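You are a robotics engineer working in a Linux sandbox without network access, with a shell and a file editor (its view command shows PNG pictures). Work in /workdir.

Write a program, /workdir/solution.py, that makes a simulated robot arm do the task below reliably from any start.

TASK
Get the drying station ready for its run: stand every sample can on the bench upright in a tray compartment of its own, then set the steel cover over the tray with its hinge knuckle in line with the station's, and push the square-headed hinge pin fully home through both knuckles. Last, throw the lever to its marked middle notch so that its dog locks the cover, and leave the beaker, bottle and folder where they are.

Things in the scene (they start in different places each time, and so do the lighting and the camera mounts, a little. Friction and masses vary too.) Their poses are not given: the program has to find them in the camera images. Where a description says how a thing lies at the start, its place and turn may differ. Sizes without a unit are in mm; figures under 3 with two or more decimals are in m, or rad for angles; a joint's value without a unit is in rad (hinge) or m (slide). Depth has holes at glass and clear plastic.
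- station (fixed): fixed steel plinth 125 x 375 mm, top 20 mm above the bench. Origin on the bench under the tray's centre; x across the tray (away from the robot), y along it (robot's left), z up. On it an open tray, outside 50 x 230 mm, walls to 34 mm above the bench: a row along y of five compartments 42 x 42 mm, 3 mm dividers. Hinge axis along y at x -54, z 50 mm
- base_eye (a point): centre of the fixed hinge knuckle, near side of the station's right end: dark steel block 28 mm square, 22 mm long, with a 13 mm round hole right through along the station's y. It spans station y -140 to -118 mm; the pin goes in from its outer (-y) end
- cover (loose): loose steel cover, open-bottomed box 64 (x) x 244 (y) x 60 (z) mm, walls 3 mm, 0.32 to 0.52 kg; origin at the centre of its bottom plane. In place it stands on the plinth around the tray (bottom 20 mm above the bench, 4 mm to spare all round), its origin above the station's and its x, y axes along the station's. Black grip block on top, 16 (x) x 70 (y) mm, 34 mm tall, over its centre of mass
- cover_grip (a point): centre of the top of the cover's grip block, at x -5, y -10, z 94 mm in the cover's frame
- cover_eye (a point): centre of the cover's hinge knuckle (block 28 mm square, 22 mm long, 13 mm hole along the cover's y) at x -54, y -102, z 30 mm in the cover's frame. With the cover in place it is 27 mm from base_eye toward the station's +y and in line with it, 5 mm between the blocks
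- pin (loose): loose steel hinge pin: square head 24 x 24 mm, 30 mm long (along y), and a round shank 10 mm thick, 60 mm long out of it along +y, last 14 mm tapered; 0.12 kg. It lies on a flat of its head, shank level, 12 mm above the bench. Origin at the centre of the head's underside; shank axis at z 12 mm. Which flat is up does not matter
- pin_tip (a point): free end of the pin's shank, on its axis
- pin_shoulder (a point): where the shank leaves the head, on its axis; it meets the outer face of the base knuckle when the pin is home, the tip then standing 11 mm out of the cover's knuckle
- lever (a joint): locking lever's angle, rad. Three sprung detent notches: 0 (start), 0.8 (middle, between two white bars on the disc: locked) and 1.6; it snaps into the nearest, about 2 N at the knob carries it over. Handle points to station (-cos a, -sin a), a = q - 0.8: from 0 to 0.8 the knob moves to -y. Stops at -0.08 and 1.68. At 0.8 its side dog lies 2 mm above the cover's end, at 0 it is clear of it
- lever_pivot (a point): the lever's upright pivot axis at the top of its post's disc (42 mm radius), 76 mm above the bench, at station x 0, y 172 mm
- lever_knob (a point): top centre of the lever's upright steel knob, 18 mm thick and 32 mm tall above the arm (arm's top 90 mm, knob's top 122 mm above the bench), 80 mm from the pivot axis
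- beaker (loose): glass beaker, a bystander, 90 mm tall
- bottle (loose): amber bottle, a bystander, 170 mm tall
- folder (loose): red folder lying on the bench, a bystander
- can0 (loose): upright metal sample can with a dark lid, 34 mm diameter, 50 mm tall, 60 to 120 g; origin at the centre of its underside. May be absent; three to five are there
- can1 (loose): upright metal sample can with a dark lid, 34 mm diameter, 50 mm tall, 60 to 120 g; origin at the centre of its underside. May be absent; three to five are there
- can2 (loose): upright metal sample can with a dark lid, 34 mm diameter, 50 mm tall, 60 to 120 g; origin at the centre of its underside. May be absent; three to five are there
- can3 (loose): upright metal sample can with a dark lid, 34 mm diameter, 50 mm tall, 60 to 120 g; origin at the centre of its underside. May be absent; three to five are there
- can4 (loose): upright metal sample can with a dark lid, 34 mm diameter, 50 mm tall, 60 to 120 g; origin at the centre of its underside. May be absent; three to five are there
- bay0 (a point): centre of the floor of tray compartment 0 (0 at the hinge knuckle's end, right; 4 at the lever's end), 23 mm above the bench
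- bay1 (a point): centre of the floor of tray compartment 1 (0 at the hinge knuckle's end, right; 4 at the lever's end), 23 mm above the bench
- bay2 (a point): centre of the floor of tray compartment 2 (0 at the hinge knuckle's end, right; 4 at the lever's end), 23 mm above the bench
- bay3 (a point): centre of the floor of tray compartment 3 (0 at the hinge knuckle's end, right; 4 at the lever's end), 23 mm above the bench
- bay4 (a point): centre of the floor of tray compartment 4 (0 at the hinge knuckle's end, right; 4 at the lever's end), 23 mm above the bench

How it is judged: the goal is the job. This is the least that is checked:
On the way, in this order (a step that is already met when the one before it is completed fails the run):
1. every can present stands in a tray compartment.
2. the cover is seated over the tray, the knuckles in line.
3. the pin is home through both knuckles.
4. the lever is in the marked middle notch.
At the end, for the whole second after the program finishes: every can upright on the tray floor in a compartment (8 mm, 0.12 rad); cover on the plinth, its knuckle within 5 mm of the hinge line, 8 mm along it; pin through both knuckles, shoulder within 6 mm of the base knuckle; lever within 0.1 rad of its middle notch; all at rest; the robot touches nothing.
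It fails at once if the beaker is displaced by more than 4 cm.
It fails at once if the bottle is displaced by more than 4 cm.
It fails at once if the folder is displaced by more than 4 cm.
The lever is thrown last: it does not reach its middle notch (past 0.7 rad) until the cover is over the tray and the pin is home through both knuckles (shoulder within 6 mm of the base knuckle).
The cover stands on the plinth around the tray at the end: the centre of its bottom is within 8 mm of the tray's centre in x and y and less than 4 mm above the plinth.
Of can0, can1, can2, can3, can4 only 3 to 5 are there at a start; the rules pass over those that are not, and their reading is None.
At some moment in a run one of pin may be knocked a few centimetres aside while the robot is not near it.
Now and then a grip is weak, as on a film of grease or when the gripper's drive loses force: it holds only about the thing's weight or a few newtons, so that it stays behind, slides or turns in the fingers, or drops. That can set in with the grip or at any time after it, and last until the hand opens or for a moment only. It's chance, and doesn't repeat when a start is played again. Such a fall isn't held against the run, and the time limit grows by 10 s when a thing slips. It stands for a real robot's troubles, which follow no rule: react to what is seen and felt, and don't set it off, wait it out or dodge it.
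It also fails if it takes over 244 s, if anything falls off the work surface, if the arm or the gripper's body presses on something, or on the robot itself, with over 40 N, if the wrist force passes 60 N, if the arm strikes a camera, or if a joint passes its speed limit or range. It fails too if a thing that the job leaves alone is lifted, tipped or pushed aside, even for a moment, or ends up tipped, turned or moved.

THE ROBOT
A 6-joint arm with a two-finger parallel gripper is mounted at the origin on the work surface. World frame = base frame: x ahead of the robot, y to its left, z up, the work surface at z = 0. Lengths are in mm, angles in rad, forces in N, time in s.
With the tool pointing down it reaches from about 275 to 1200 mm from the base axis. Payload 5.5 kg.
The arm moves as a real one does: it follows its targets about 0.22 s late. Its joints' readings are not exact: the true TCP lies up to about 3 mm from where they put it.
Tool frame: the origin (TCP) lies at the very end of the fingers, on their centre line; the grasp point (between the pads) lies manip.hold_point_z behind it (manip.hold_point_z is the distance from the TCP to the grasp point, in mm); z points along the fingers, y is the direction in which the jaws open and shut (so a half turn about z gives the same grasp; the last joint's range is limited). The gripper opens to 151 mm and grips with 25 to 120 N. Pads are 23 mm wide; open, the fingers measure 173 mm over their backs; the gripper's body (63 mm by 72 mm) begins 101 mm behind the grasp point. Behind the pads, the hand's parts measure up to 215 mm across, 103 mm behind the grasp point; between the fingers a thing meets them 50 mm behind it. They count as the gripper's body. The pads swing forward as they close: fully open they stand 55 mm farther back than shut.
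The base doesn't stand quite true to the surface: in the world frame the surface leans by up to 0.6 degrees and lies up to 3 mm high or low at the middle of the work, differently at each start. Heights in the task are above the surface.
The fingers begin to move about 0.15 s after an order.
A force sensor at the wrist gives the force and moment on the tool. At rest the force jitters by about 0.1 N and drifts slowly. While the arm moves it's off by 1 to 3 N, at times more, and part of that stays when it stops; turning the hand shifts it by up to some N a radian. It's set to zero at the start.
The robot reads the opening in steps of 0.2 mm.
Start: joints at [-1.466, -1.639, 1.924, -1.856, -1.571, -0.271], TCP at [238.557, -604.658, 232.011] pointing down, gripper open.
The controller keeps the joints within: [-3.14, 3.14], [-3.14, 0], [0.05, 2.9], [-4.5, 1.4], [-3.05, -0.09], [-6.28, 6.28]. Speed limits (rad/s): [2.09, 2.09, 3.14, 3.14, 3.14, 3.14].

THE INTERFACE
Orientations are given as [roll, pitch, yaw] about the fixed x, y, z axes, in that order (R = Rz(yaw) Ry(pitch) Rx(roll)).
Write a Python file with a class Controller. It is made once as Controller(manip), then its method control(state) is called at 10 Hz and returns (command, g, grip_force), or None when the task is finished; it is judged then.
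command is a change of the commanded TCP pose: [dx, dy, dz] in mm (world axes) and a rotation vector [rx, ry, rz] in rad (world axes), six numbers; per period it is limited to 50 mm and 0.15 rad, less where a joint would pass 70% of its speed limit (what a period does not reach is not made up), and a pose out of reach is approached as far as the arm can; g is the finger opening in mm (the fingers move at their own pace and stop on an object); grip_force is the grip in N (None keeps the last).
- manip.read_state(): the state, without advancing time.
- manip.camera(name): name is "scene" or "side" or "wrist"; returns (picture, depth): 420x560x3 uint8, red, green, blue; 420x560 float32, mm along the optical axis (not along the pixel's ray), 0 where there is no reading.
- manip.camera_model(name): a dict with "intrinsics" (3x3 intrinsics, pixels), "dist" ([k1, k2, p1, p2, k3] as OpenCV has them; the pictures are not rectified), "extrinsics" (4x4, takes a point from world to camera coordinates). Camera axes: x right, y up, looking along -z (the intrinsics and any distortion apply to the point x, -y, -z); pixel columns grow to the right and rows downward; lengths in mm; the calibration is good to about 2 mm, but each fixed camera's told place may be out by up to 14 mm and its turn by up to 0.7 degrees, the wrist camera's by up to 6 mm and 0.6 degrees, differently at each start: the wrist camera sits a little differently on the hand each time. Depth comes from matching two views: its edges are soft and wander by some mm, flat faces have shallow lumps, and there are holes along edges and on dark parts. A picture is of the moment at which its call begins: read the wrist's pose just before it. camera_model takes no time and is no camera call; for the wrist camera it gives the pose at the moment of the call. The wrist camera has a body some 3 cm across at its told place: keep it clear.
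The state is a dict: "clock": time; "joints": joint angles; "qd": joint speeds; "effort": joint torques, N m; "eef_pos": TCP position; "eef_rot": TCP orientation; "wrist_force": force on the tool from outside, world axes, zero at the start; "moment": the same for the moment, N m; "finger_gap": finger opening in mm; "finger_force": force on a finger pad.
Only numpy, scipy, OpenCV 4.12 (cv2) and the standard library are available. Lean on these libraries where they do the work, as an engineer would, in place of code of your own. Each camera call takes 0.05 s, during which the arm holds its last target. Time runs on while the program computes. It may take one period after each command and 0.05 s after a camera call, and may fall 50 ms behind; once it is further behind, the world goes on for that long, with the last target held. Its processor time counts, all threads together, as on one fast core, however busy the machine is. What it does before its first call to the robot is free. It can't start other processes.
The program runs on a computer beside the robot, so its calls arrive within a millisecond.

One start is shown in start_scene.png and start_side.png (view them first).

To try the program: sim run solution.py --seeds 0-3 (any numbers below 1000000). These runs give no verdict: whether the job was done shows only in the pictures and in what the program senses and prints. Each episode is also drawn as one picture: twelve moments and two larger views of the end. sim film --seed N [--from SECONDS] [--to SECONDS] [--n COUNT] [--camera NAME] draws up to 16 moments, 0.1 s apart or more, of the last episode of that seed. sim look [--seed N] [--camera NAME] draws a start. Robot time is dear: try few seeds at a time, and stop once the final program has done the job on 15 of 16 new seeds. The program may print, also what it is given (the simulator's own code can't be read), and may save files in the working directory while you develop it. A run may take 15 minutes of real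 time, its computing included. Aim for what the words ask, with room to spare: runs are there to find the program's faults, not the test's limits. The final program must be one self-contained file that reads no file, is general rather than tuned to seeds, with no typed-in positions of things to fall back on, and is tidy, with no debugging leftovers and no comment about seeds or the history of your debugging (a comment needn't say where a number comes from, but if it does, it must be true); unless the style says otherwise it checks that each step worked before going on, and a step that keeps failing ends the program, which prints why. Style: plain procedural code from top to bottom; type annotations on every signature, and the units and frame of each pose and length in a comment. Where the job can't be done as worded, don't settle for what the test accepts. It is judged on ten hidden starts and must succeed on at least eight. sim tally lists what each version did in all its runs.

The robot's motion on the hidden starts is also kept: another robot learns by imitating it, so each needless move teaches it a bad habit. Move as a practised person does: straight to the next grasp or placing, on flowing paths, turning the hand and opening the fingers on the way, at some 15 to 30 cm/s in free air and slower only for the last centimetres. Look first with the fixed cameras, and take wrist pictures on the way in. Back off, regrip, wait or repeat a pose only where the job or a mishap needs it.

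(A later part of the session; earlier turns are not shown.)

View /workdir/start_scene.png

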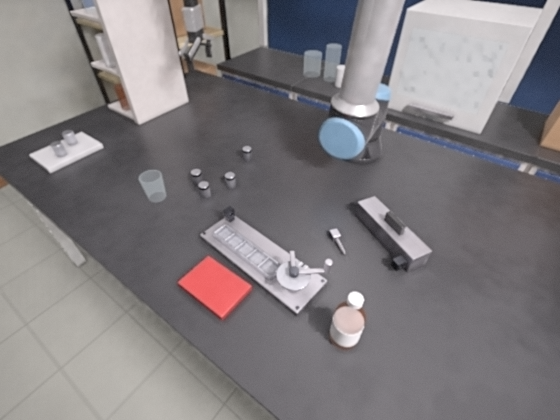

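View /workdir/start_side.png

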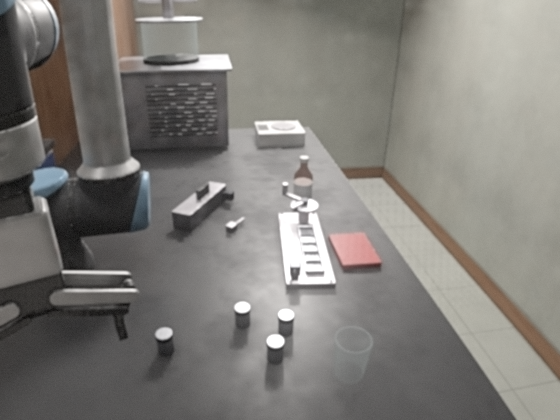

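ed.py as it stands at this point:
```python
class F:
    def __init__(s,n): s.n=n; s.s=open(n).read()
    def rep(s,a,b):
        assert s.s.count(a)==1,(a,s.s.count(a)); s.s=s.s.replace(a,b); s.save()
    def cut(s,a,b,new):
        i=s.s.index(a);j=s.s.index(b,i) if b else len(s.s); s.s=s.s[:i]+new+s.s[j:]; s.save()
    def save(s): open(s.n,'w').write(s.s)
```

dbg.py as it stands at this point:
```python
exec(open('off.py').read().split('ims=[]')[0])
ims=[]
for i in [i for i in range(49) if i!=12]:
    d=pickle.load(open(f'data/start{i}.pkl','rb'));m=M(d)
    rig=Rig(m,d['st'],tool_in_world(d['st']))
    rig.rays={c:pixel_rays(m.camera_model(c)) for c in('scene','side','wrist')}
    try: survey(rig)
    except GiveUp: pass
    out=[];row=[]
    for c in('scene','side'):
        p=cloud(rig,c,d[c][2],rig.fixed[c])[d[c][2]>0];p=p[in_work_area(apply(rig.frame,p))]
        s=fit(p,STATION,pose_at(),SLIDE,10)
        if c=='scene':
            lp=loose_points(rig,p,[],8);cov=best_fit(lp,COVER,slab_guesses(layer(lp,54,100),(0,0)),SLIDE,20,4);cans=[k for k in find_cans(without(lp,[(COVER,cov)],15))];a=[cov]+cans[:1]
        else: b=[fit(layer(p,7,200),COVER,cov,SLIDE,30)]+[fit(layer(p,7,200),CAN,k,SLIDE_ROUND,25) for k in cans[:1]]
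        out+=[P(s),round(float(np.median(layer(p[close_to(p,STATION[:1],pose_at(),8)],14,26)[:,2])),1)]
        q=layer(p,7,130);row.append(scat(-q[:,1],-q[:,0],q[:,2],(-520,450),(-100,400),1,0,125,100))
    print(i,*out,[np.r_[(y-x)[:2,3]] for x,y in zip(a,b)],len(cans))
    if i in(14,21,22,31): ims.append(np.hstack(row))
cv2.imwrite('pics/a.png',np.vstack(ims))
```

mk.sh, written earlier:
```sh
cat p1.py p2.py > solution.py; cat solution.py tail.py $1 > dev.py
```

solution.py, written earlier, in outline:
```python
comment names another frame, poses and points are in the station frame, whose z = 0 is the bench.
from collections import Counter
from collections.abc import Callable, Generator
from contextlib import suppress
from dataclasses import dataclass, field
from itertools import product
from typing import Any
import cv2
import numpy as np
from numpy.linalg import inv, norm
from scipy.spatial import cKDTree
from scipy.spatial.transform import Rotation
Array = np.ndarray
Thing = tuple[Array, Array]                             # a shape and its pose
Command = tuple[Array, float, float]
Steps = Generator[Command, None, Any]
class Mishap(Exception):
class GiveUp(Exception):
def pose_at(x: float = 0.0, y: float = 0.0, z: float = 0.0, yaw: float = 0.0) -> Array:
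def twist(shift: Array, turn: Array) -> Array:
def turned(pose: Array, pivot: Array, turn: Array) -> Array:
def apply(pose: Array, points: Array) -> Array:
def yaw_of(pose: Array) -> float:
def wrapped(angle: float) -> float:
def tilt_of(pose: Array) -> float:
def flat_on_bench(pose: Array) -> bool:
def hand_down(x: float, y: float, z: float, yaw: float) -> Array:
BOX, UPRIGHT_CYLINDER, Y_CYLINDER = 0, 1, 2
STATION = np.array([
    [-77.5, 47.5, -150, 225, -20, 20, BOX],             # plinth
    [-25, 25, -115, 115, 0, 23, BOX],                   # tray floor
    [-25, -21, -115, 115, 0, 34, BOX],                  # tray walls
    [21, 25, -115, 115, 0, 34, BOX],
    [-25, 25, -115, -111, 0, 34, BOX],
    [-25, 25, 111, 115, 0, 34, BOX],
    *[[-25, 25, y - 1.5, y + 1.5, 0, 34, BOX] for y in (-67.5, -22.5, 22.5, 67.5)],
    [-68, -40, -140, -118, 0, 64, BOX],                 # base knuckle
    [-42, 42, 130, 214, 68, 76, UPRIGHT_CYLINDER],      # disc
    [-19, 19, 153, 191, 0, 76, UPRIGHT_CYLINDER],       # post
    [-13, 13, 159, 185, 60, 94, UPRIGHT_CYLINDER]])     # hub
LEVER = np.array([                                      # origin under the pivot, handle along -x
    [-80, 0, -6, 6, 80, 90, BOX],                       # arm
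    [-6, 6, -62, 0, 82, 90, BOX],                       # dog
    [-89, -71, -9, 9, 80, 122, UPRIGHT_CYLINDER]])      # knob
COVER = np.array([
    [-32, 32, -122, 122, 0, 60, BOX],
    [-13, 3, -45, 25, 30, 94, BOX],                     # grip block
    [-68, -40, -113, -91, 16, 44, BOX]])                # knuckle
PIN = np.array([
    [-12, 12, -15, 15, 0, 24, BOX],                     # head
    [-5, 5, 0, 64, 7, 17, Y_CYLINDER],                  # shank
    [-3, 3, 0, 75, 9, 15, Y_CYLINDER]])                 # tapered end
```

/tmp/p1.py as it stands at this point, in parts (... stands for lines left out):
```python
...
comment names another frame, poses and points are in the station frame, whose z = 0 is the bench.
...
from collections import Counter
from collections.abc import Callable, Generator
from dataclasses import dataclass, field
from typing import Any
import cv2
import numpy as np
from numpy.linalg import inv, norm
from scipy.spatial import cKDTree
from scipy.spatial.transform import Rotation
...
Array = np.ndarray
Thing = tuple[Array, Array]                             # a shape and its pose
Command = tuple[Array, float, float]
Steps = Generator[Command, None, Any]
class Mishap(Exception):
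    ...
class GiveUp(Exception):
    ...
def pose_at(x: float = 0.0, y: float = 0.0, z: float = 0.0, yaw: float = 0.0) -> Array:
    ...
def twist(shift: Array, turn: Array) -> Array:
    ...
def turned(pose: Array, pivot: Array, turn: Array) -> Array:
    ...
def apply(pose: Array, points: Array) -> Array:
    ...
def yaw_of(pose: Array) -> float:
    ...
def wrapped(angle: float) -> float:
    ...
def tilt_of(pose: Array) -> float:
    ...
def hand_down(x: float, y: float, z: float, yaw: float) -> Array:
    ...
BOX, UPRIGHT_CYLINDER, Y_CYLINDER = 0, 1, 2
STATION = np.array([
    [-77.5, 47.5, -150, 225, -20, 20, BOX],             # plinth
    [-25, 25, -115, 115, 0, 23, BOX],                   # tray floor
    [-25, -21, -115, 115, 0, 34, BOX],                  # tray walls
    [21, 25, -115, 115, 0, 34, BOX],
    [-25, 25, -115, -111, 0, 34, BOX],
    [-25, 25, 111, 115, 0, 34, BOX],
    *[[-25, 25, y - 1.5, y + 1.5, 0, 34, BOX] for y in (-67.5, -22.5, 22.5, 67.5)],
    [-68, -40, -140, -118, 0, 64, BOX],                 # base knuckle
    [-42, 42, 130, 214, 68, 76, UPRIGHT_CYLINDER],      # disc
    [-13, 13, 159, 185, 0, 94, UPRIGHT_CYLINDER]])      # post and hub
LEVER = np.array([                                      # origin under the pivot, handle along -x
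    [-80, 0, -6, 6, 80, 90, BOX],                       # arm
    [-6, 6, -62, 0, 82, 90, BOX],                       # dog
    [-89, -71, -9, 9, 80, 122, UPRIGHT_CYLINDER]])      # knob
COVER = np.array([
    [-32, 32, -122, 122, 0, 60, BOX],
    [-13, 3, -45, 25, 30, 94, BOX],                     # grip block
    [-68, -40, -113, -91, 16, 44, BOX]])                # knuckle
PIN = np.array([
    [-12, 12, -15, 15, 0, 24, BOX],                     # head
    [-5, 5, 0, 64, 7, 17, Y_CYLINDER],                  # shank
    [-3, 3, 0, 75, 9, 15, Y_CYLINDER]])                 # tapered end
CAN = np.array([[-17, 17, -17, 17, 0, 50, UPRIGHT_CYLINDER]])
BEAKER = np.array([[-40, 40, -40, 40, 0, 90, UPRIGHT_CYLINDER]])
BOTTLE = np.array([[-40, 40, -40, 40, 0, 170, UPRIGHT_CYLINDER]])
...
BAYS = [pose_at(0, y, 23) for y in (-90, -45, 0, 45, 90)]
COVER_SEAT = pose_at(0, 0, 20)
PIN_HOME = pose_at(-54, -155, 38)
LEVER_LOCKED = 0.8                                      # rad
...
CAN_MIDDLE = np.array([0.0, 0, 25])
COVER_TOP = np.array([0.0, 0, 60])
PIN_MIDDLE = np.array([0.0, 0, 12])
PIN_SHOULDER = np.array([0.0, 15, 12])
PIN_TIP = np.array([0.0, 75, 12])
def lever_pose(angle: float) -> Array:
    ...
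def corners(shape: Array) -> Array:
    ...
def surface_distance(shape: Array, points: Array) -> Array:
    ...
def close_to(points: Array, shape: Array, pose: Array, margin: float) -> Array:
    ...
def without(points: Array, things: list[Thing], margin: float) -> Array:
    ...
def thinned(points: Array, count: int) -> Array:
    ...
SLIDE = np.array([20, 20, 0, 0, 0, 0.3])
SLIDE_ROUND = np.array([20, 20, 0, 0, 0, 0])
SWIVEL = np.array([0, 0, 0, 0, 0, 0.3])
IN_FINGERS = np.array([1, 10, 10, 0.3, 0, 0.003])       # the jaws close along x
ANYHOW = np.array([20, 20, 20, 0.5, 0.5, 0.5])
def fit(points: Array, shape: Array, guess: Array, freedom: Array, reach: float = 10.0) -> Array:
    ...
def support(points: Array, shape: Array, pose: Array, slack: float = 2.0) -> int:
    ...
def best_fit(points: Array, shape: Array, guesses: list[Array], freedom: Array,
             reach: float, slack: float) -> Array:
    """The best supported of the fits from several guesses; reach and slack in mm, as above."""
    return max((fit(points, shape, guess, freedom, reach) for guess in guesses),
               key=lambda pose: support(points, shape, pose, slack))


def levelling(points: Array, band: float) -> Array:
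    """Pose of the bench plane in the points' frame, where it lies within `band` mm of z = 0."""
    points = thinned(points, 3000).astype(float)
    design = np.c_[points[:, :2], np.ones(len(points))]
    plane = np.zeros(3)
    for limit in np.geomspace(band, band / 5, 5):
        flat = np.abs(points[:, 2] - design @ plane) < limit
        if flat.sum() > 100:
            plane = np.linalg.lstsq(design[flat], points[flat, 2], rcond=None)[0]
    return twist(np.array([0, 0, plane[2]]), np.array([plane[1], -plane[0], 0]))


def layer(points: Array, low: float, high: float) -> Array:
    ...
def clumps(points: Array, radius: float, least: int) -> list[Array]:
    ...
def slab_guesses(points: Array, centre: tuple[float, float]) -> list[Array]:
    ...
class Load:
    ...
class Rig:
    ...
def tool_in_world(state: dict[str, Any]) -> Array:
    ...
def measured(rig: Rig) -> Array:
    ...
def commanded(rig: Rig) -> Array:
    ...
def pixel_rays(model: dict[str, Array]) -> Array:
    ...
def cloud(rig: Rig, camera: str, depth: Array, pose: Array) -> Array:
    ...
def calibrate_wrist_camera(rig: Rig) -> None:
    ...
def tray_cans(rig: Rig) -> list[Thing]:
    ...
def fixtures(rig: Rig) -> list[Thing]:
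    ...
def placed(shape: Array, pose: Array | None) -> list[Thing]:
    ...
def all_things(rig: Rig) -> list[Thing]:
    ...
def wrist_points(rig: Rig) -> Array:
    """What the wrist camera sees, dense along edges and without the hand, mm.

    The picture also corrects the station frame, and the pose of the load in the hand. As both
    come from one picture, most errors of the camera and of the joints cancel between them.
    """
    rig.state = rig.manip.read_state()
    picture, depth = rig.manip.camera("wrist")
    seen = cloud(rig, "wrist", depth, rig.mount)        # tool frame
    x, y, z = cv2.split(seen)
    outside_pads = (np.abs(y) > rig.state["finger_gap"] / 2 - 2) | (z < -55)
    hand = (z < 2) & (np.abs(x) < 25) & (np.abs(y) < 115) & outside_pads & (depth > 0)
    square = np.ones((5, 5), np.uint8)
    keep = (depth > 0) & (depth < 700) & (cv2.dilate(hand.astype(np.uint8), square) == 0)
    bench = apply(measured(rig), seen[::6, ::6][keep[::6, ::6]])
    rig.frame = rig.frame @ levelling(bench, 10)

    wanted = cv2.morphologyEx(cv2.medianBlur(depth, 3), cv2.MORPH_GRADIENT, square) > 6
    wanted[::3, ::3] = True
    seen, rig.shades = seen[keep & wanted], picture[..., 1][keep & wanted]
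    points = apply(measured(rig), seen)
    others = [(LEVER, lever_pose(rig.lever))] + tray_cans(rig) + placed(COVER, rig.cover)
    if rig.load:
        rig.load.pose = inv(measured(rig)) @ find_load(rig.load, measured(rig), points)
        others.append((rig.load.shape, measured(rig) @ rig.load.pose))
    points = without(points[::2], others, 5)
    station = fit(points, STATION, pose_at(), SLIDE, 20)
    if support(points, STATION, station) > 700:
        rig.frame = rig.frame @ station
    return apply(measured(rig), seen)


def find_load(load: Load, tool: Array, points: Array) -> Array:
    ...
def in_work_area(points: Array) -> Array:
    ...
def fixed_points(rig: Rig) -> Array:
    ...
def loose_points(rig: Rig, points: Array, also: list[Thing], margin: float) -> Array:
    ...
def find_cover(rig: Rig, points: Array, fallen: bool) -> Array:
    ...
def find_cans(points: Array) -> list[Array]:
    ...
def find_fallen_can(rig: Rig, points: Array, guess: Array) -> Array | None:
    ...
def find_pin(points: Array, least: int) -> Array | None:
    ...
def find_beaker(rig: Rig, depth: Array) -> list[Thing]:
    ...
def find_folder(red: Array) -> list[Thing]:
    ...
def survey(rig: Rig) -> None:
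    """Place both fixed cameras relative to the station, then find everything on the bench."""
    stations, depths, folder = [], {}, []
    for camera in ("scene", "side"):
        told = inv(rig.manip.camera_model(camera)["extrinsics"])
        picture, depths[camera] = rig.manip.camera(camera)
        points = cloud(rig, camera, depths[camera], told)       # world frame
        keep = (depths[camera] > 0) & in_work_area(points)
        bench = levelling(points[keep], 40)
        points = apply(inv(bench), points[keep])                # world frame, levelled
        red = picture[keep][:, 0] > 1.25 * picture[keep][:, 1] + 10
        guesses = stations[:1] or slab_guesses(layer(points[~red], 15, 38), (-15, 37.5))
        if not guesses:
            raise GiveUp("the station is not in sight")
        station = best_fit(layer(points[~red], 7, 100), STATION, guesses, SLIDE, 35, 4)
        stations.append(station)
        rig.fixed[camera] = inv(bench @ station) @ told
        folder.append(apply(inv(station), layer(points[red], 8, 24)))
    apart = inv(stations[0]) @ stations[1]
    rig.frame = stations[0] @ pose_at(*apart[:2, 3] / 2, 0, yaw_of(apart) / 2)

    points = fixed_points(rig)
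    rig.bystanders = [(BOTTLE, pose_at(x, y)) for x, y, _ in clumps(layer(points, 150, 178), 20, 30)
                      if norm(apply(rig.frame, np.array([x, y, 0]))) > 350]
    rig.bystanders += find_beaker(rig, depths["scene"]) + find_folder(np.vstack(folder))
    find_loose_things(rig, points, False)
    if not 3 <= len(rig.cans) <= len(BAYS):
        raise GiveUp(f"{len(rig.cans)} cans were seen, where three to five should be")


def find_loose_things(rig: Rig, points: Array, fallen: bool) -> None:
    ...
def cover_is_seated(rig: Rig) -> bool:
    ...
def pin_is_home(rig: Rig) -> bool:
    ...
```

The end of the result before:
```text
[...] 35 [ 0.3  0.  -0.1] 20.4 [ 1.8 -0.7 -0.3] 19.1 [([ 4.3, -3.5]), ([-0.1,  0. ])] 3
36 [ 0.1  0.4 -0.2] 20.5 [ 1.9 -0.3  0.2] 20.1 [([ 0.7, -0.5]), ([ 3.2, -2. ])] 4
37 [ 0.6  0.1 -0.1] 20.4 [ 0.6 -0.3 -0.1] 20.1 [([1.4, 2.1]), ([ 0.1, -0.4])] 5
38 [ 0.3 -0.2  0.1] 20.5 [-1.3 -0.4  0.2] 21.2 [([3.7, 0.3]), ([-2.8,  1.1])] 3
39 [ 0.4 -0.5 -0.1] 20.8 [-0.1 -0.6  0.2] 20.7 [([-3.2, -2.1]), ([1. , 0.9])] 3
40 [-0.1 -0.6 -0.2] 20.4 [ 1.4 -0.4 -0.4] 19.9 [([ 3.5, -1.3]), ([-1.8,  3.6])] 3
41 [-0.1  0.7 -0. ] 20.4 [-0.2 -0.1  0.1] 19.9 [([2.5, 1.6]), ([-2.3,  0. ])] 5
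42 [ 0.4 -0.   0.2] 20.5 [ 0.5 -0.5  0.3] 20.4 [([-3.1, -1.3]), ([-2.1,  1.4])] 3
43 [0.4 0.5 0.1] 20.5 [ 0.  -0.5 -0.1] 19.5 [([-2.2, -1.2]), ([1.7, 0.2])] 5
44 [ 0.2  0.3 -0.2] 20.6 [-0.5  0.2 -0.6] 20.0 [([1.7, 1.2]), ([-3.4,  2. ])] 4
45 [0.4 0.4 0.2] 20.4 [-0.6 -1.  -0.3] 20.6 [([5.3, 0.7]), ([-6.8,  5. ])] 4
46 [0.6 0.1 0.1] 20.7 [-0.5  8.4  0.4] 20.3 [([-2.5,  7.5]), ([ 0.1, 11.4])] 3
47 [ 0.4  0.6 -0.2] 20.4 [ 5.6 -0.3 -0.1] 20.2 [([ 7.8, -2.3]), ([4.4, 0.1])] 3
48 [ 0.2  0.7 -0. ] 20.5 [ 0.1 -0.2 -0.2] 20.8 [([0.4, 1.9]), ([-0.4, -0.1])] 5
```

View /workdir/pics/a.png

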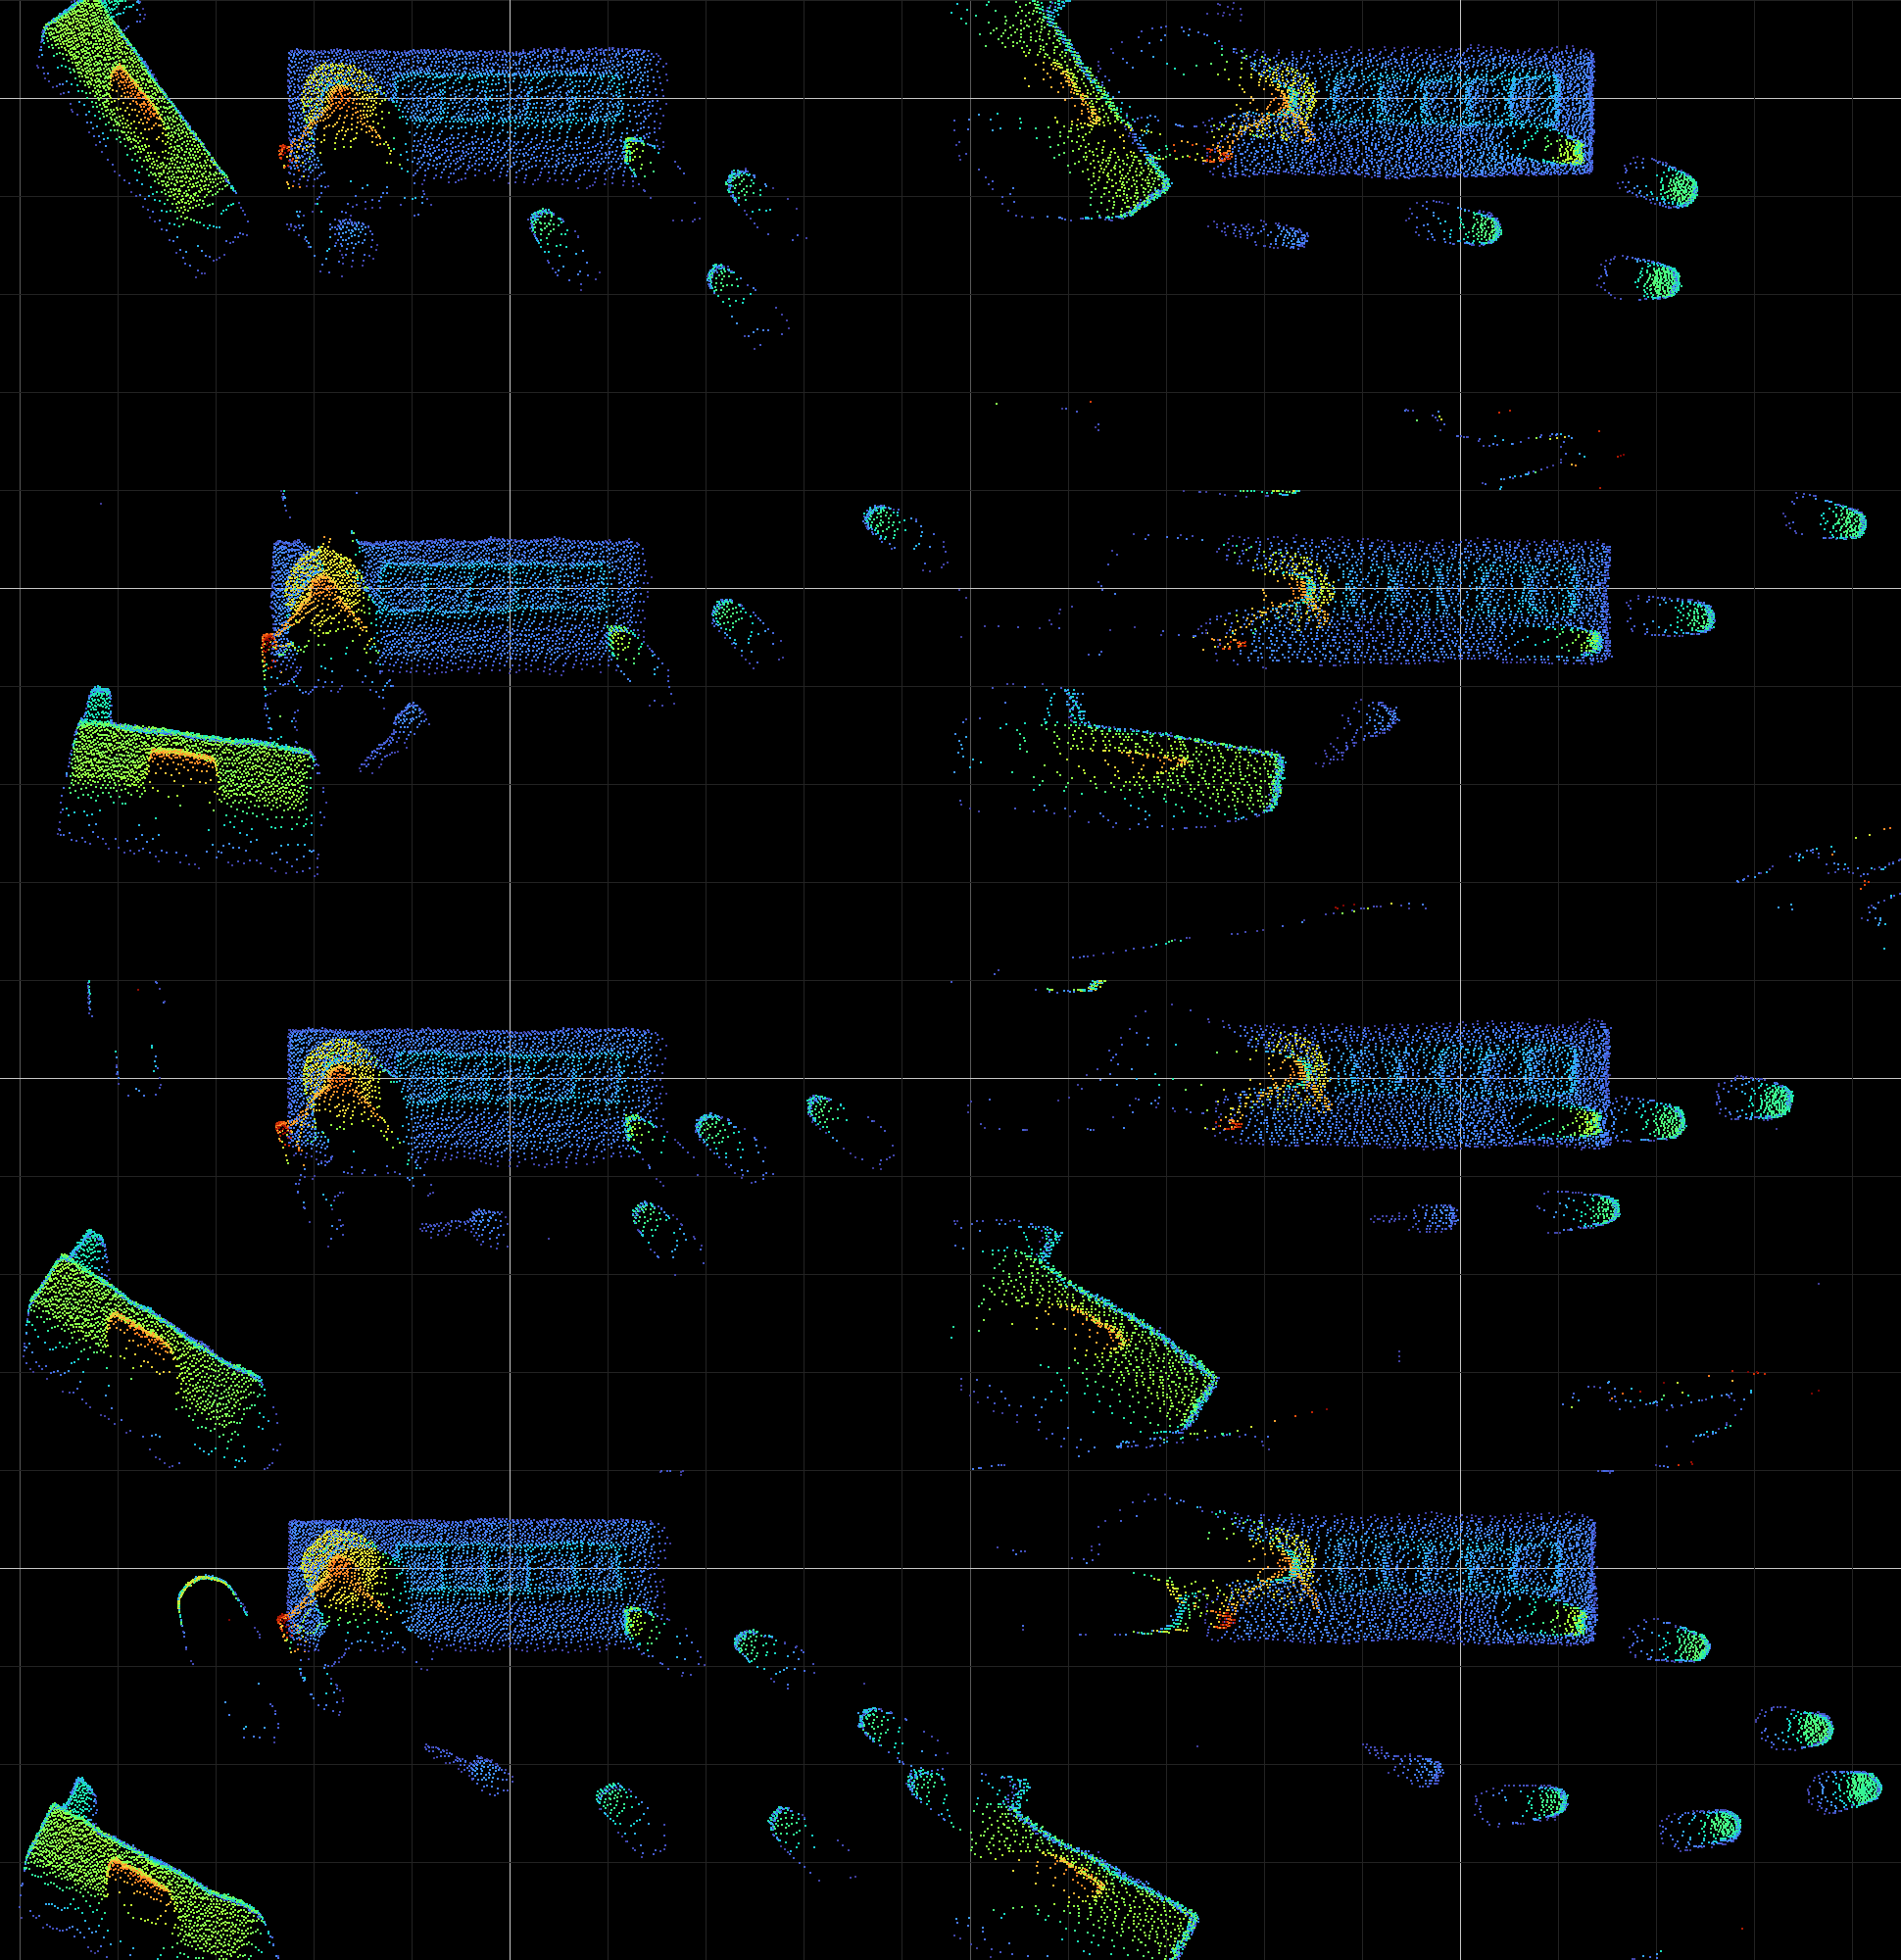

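```bash
cd /workdir; python3 - <<'E'
from ed import F
p=F('p1.py')
p.rep('''def levelling(''','''def fit_station(points: Array, guess: Array, reach: float) -> Array:
    """Fit the station from a guess up to `reach` mm wrong: first without its repeating tray walls."""
    outline = STATION[(STATION[:, 5] < 22) | (STATION[:, 5] > 40)]
    plain = points[(points[:, 2] < 23) | (points[:, 2] > 40)]
    for stage in (reach, 12):
        guess = fit(plain, outline, guess, SLIDE, stage)
    return fit(points, STATION, guess, SLIDE, 6)


def levelling(''')
p.rep("station = fit(points, STATION, pose_at(), SLIDE, 20)","station = fit_station(points, pose_at(), 20)")
p.rep('''        station = best_fit(layer(points[~red], 7, 100), STATION, guesses, SLIDE, 35, 4)
''','''        points, red_points = points[~red], points[red]
        station = max((fit_station(points, guess, 35) for guess in guesses),
                      key=lambda pose: support(points, STATION, pose, 4))
''')
p.rep("layer(points[red], 8, 24)","layer(red_points, 8, 24)")
p.rep("        points, red_points = points[~red], points[red]\n","")
p.rep("        guesses = stations[:1] or slab_guesses(layer(points[~red], 15, 38)","        points, red_points = points[~red], points[red]\n        guesses = stations[:1] or slab_guesses(layer(points, 15, 38)")
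E
sh mk.sh inj.py; export OMP_NUM_THREADS=1; python3 dbg.py | sed 's/array//g' | awk '{printf "%s\n",$0}' | cut -c1-110 | python3 -c "
import sys,re
for l in sys.stdin:
    v=[float(x) for x in re.findall(r'-?\d+\.\d*',l)]
    if max(map(abs,v[0:2]+v[4:6]))>1.8 or max(map(abs,v[8:12]))>5.5: print(l,end='')"
cat > dbg2.py <<'E'
from solution import *
import pickle,glob,time
np.set_printoptions(precision=1,suppress=True,linewidth=170)
rng=np.random.default_rng(0)
class M:
    def __init__(s,d):s.d=d
    def read_state(s):return s.d[1]
    def camera(s,c):return s.d[3:5]
rays=None
for k in sorted(glob.glob('runs0/*')):
  for n in (8,9):
    d=pickle.load(open(f'{k}/{n}.pkl','rb'));rays=rays or {'wrist':pixel_rays(d[2])}
    ref=pickle.load(open(f'{k}/10.pkl','rb'))[5];e=[]
    for t in range(6):
        rig=Rig(M(d),**d[7]);rig.rays=rays;rig.load=Load(pad_force=0,**d[8]) if d[8] else None
        a=rng.uniform(0,6.3);rig.frame=ref@pose_at(20*np.cos(a),20*np.sin(a),0,rng.uniform(-.025,.025));t0=time.process_time()
        wrist_points(rig);o=inv(ref)@rig.frame;e.append(norm(o[:2,3]))
    print(k,n,np.array(e),round(time.process_time()-t0,3))
E
python3 dbg2.py
```

```text
15 [0.1 0.  0.1] 20.4 [-0.5  0.1 -0.3] 20.0 [([3.5, 5.3]), ([-6.8,  3.4])] 5
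Traceback (most recent call last):
  File "/workdir/dbg2.py", line 15, in <module>
    rig=Rig(M(d),**d[7]);rig.rays=rays;rig.load=Load(pad_force=0,**d[8]) if d[8] else None
TypeError: Rig.__init__() got an unexpected keyword argument 'grip'
```

```bash
cd /workdir; export OMP_NUM_THREADS=1; sed -i "s/rig=Rig(M(d),\*\*d\[7\])/d[7].pop('grip',0);rig=Rig(M(d),**d[7])/" dbg2.py; python3 dbg2.py; python3 off.py 0 12 | cut -d' ' -f1,2- | awk '{print}' | sed -E 's/cover \[[^]]*\] //'; python3 off.py 13 49 | sed -E 's/cover \[[^]]*\] //'
```

```text
runs0/1100594 8 [1.3 1.6 1.1 1.5 1.2 1.5] 0.116
runs0/1100594 9 [0.1 0.  0.1 0.1 0.1 0.1] 0.125
runs0/1113531 8 [1.3 1.2 1.4 1.5 1.  1.3] 0.111
runs0/1113531 9 [ 0.4  0.4  0.2  0.   0.3 21.6] 0.08
runs0/1122398 8 [1.  0.6 0.8 0.6 0.9 0.7] 0.074
runs0/1122398 9 [ 0.1  0.   0.  21.6  0.1  0.1] 0.079
runs0/1122558 8 [0.7 0.6 1.2 1.4 1.3 1.5] 0.073
runs0/1122558 9 [0.  0.1 0.1 0.1 0.  0.1] 0.12
runs0/1123361 8 [1.4 1.4 1.4 1.4 1.3 1.3] 0.086
runs0/1123361 9 [0.1 0.2 0.1 0.  0.1 0.2] 0.094
runs0/1124708 8 [0.8 1.3 0.8 1.1 1.4 1. ] 0.074
runs0/1124708 9 [0.2 0.2 0.2 0.2 0.1 0.1] 0.126
runs0/1129812 8 [1.2 1.1 1.2 1.2 1.1 1.1] 0.115
runs0/1129812 9 [0.1 0.3 0.1 0.1 0.1 0.1] 0.132
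runs0/1135464 8 [20. 20. 20. 20. 20. 20.] 0.11
runs0/1135464 9 [0.1 0.2 0.  0.  0.1 0. ] 0.122
0 pin [-215.9  180.3   57.5] 207 cans [469, 519, 443, 358, 193] [77, 87, 87, 79, 50] 3 cov0.86
1 pin [-227.   119.9   18.6] 117 cans [455, 405, 403, 347] [77, 84, 82, 75] 3 cov0.80
2 pin [-157.5   45.    -2.4] 183 cans [404, 313, 355, 356] [71, 62, 69, 79] 3 cov0.79
3 pin [-155.7  -49.7  -33.2] 197 cans [491, 393, 427, 335] [82, 72, 86, 78] 3 cov0.76
4 pin [-144.2   95.8   12.7] 141 cans [390, 362, 370] [82, 74, 78] 3 cov0.83
5 pin [-209.7   56.    19.7] 187 cans [444, 348, 337, 375, 271] [73, 65, 70, 75, 61] 3 cov0.82
6 pin [-150.4   10.5  -30.3] 128 cans [393, 297, 233, 283, 212] [76, 74, 55, 63, 57] 3 cov0.85
7 pin [-172.1  -84.   -34.1] 139 cans [471, 505, 342, 327] [78, 86, 71, 73] 3 cov0.90
8 pin [-144.2  156.2   -8.4] 164 cans [424, 409, 414, 361, 324] [68, 75, 78, 69, 69] 3 cov0.86
9 pin [-150.8  154.5   24. ] 204 cans [538, 456, 378, 456, 303] [84, 77, 70, 84, 60] 3 cov0.86
10 pin [-198.1   36.5  -44.5] 126 cans [434, 366, 374, 300] [76, 73, 83, 71] 3 cov0.86
11 pin [-156.5  -33.5   14.6] 195 cans [455, 391, 358, 458] [76, 74, 74, 86] 3 cov0.88
13 pin [-138.9   52.2   10. ] 183 cans [564, 533, 326] [83, 87, 69] 3 cov0.86
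14 pin [-139.4  161.6   -8.8] 140 cans [494, 475, 342] [85, 86, 76] 3 cov0.84
15 pin [-164.1   68.8   20.9] 107 cans [425, 430, 344, 274, 271] [67, 69, 67, 58, 61] 3 cov0.81
16 pin [-184.8  -86.5   14.9] 181 cans [578, 427, 416, 290, 302] [85, 77, 81, 65, 68] 3 cov0.80
17 pin [-137.5 -114.4   20.5] 206 cans [420, 483, 425, 368, 334] [71, 86, 77, 68, 74] 3 cov0.87
18 pin [-270.    80.4   -5.6] 178 cans [445, 260, 314, 265, 220] [72, 54, 65, 59, 53] 3 cov0.89
19 pin [-148.7  190.1   47.7] 84 cans [461, 379, 325, 263, 278] [85, 75, 69, 56, 68] 3 cov0.78
20 pin [-278.6  -98.6  -67.4] 216 cans [560, 300, 417, 295] [82, 65, 82, 75] 3 cov0.84
21 pin [-135.5   84.    44.8] 155 cans [290, 347, 289] [54, 71, 69] 3 cov0.87
22 pin [-150.9   21.4   -2.4] 86 cans [304, 391, 251] [59, 79, 63] 3 cov0.80
23 pin [-255.6  -36.7  -63.5] 132 cans [427, 368, 338, 220, 339] [70, 69, 69, 48, 77] 3 cov0.84
24 pin [-168.     6.3  -53.2] 199 cans [513, 373, 354] [76, 65, 66] 3 cov0.84
25 pin [-205.   139.7  -14.3] 175 cans [536, 417, 351, 297] [82, 73, 69, 66] 3 cov0.87
26 pin [ -66.5 -281.    31.4] 184 cans [487, 444, 350, 289] [83, 88, 74, 76] 3 cov0.83
27 pin [-145.6  -72.    -0.8] 203 cans [445, 324, 339, 359, 301] [78, 67, 68, 74, 66] 3 cov0.77
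28 pin [-195.3  -98.2   -5.6] 156 cans [477, 429, 439, 375, 359] [83, 86, 83, 80, 76] 3 cov0.86
29 pin [-158.1  -66.4   37.4] 220 cans [487, 453, 384, 389, 331] [81, 77, 75, 79, 75] 3 cov0.84
30 pin [-191.  -190.7   33.6] 201 cans [501, 481, 322, 387] [83, 86, 65, 77] 3 cov0.83
31 pin [-210.2   22.2  -22.3] 187 cans [438, 464, 341, 397, 242] [73, 80, 72, 80, 60] 3 cov0.86
32 pin [-172.7  190.6  -48.8] 176 cans [372, 363, 244] [75, 77, 61] 3 cov0.76
33 pin [-169.    10.4   -7.8] 153 cans [217, 419, 375, 292, 229] [36, 76, 75, 64, 56] 3 cov0.86
34 pin [-152.  -128.4   18. ] 193 cans [409, 239, 183] [72, 52, 49] 3 cov0.84
35 pin [-154.3  -97.8   12.6] 177 cans [455, 350, 359] [82, 68, 75] 3 cov0.86
36 pin [-158.   155.    46.4] 172 cans [359, 376, 377, 317] [66, 69, 77, 75] 3 cov0.85
37 pin [-253.3   62.9  -27.9] 165 cans [398, 365, 374, 367, 251] [72, 74, 79, 78, 64] 3 cov0.83
38 pin [-158.1  206.9   62. ] 104 cans [426, 437, 331] [78, 87, 74] 3 cov0.85
39 pin [-187.2   32.8  -19.8] 167 cans [459, 462, 406] [77, 89, 80] 3 cov0.82
40 pin [-26.1 290.8  61.1] 156 cans [398, 302, 338] [82, 64, 71] 3 cov0.86
41 pin [-176.7   17.3   42.2] 169 cans [450, 373, 360, 381, 268] [78, 68, 68, 80, 61] 3 cov0.83
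42 pin [-144.6  -18.9   -0.2] 140 cans [446, 334, 337] [85, 69, 74] 3 cov0.87
43 pin [-192.   -48.   -42.3] 158 cans [346, 368, 366, 171, 323] [67, 67, 70, 42, 77] 3 cov0.87
44 pin [-125.5  -65.7   20.2] 185 cans [495, 320, 375, 325] [77, 58, 71, 68] 3 cov0.80
45 pin [-200.2    5.   -17.7] 167 cans [322, 238, 380, 322] [61, 49, 77, 66] 3 cov0.81
46 pin [-218.9  300.6   -5.1] 145 cans [454, 397, 159] [86, 76, 42] 3 cov0.84
47 pin [-139.3  239.1  -52.6] 187 cans [530, 427, 341] [88, 78, 80] 3 cov0.76
48 pin [-162.6   69.7  -30.3] 201 cans [540, 457, 414, 352, 326] [82, 81, 75, 72, 69] 3 cov0.80
```

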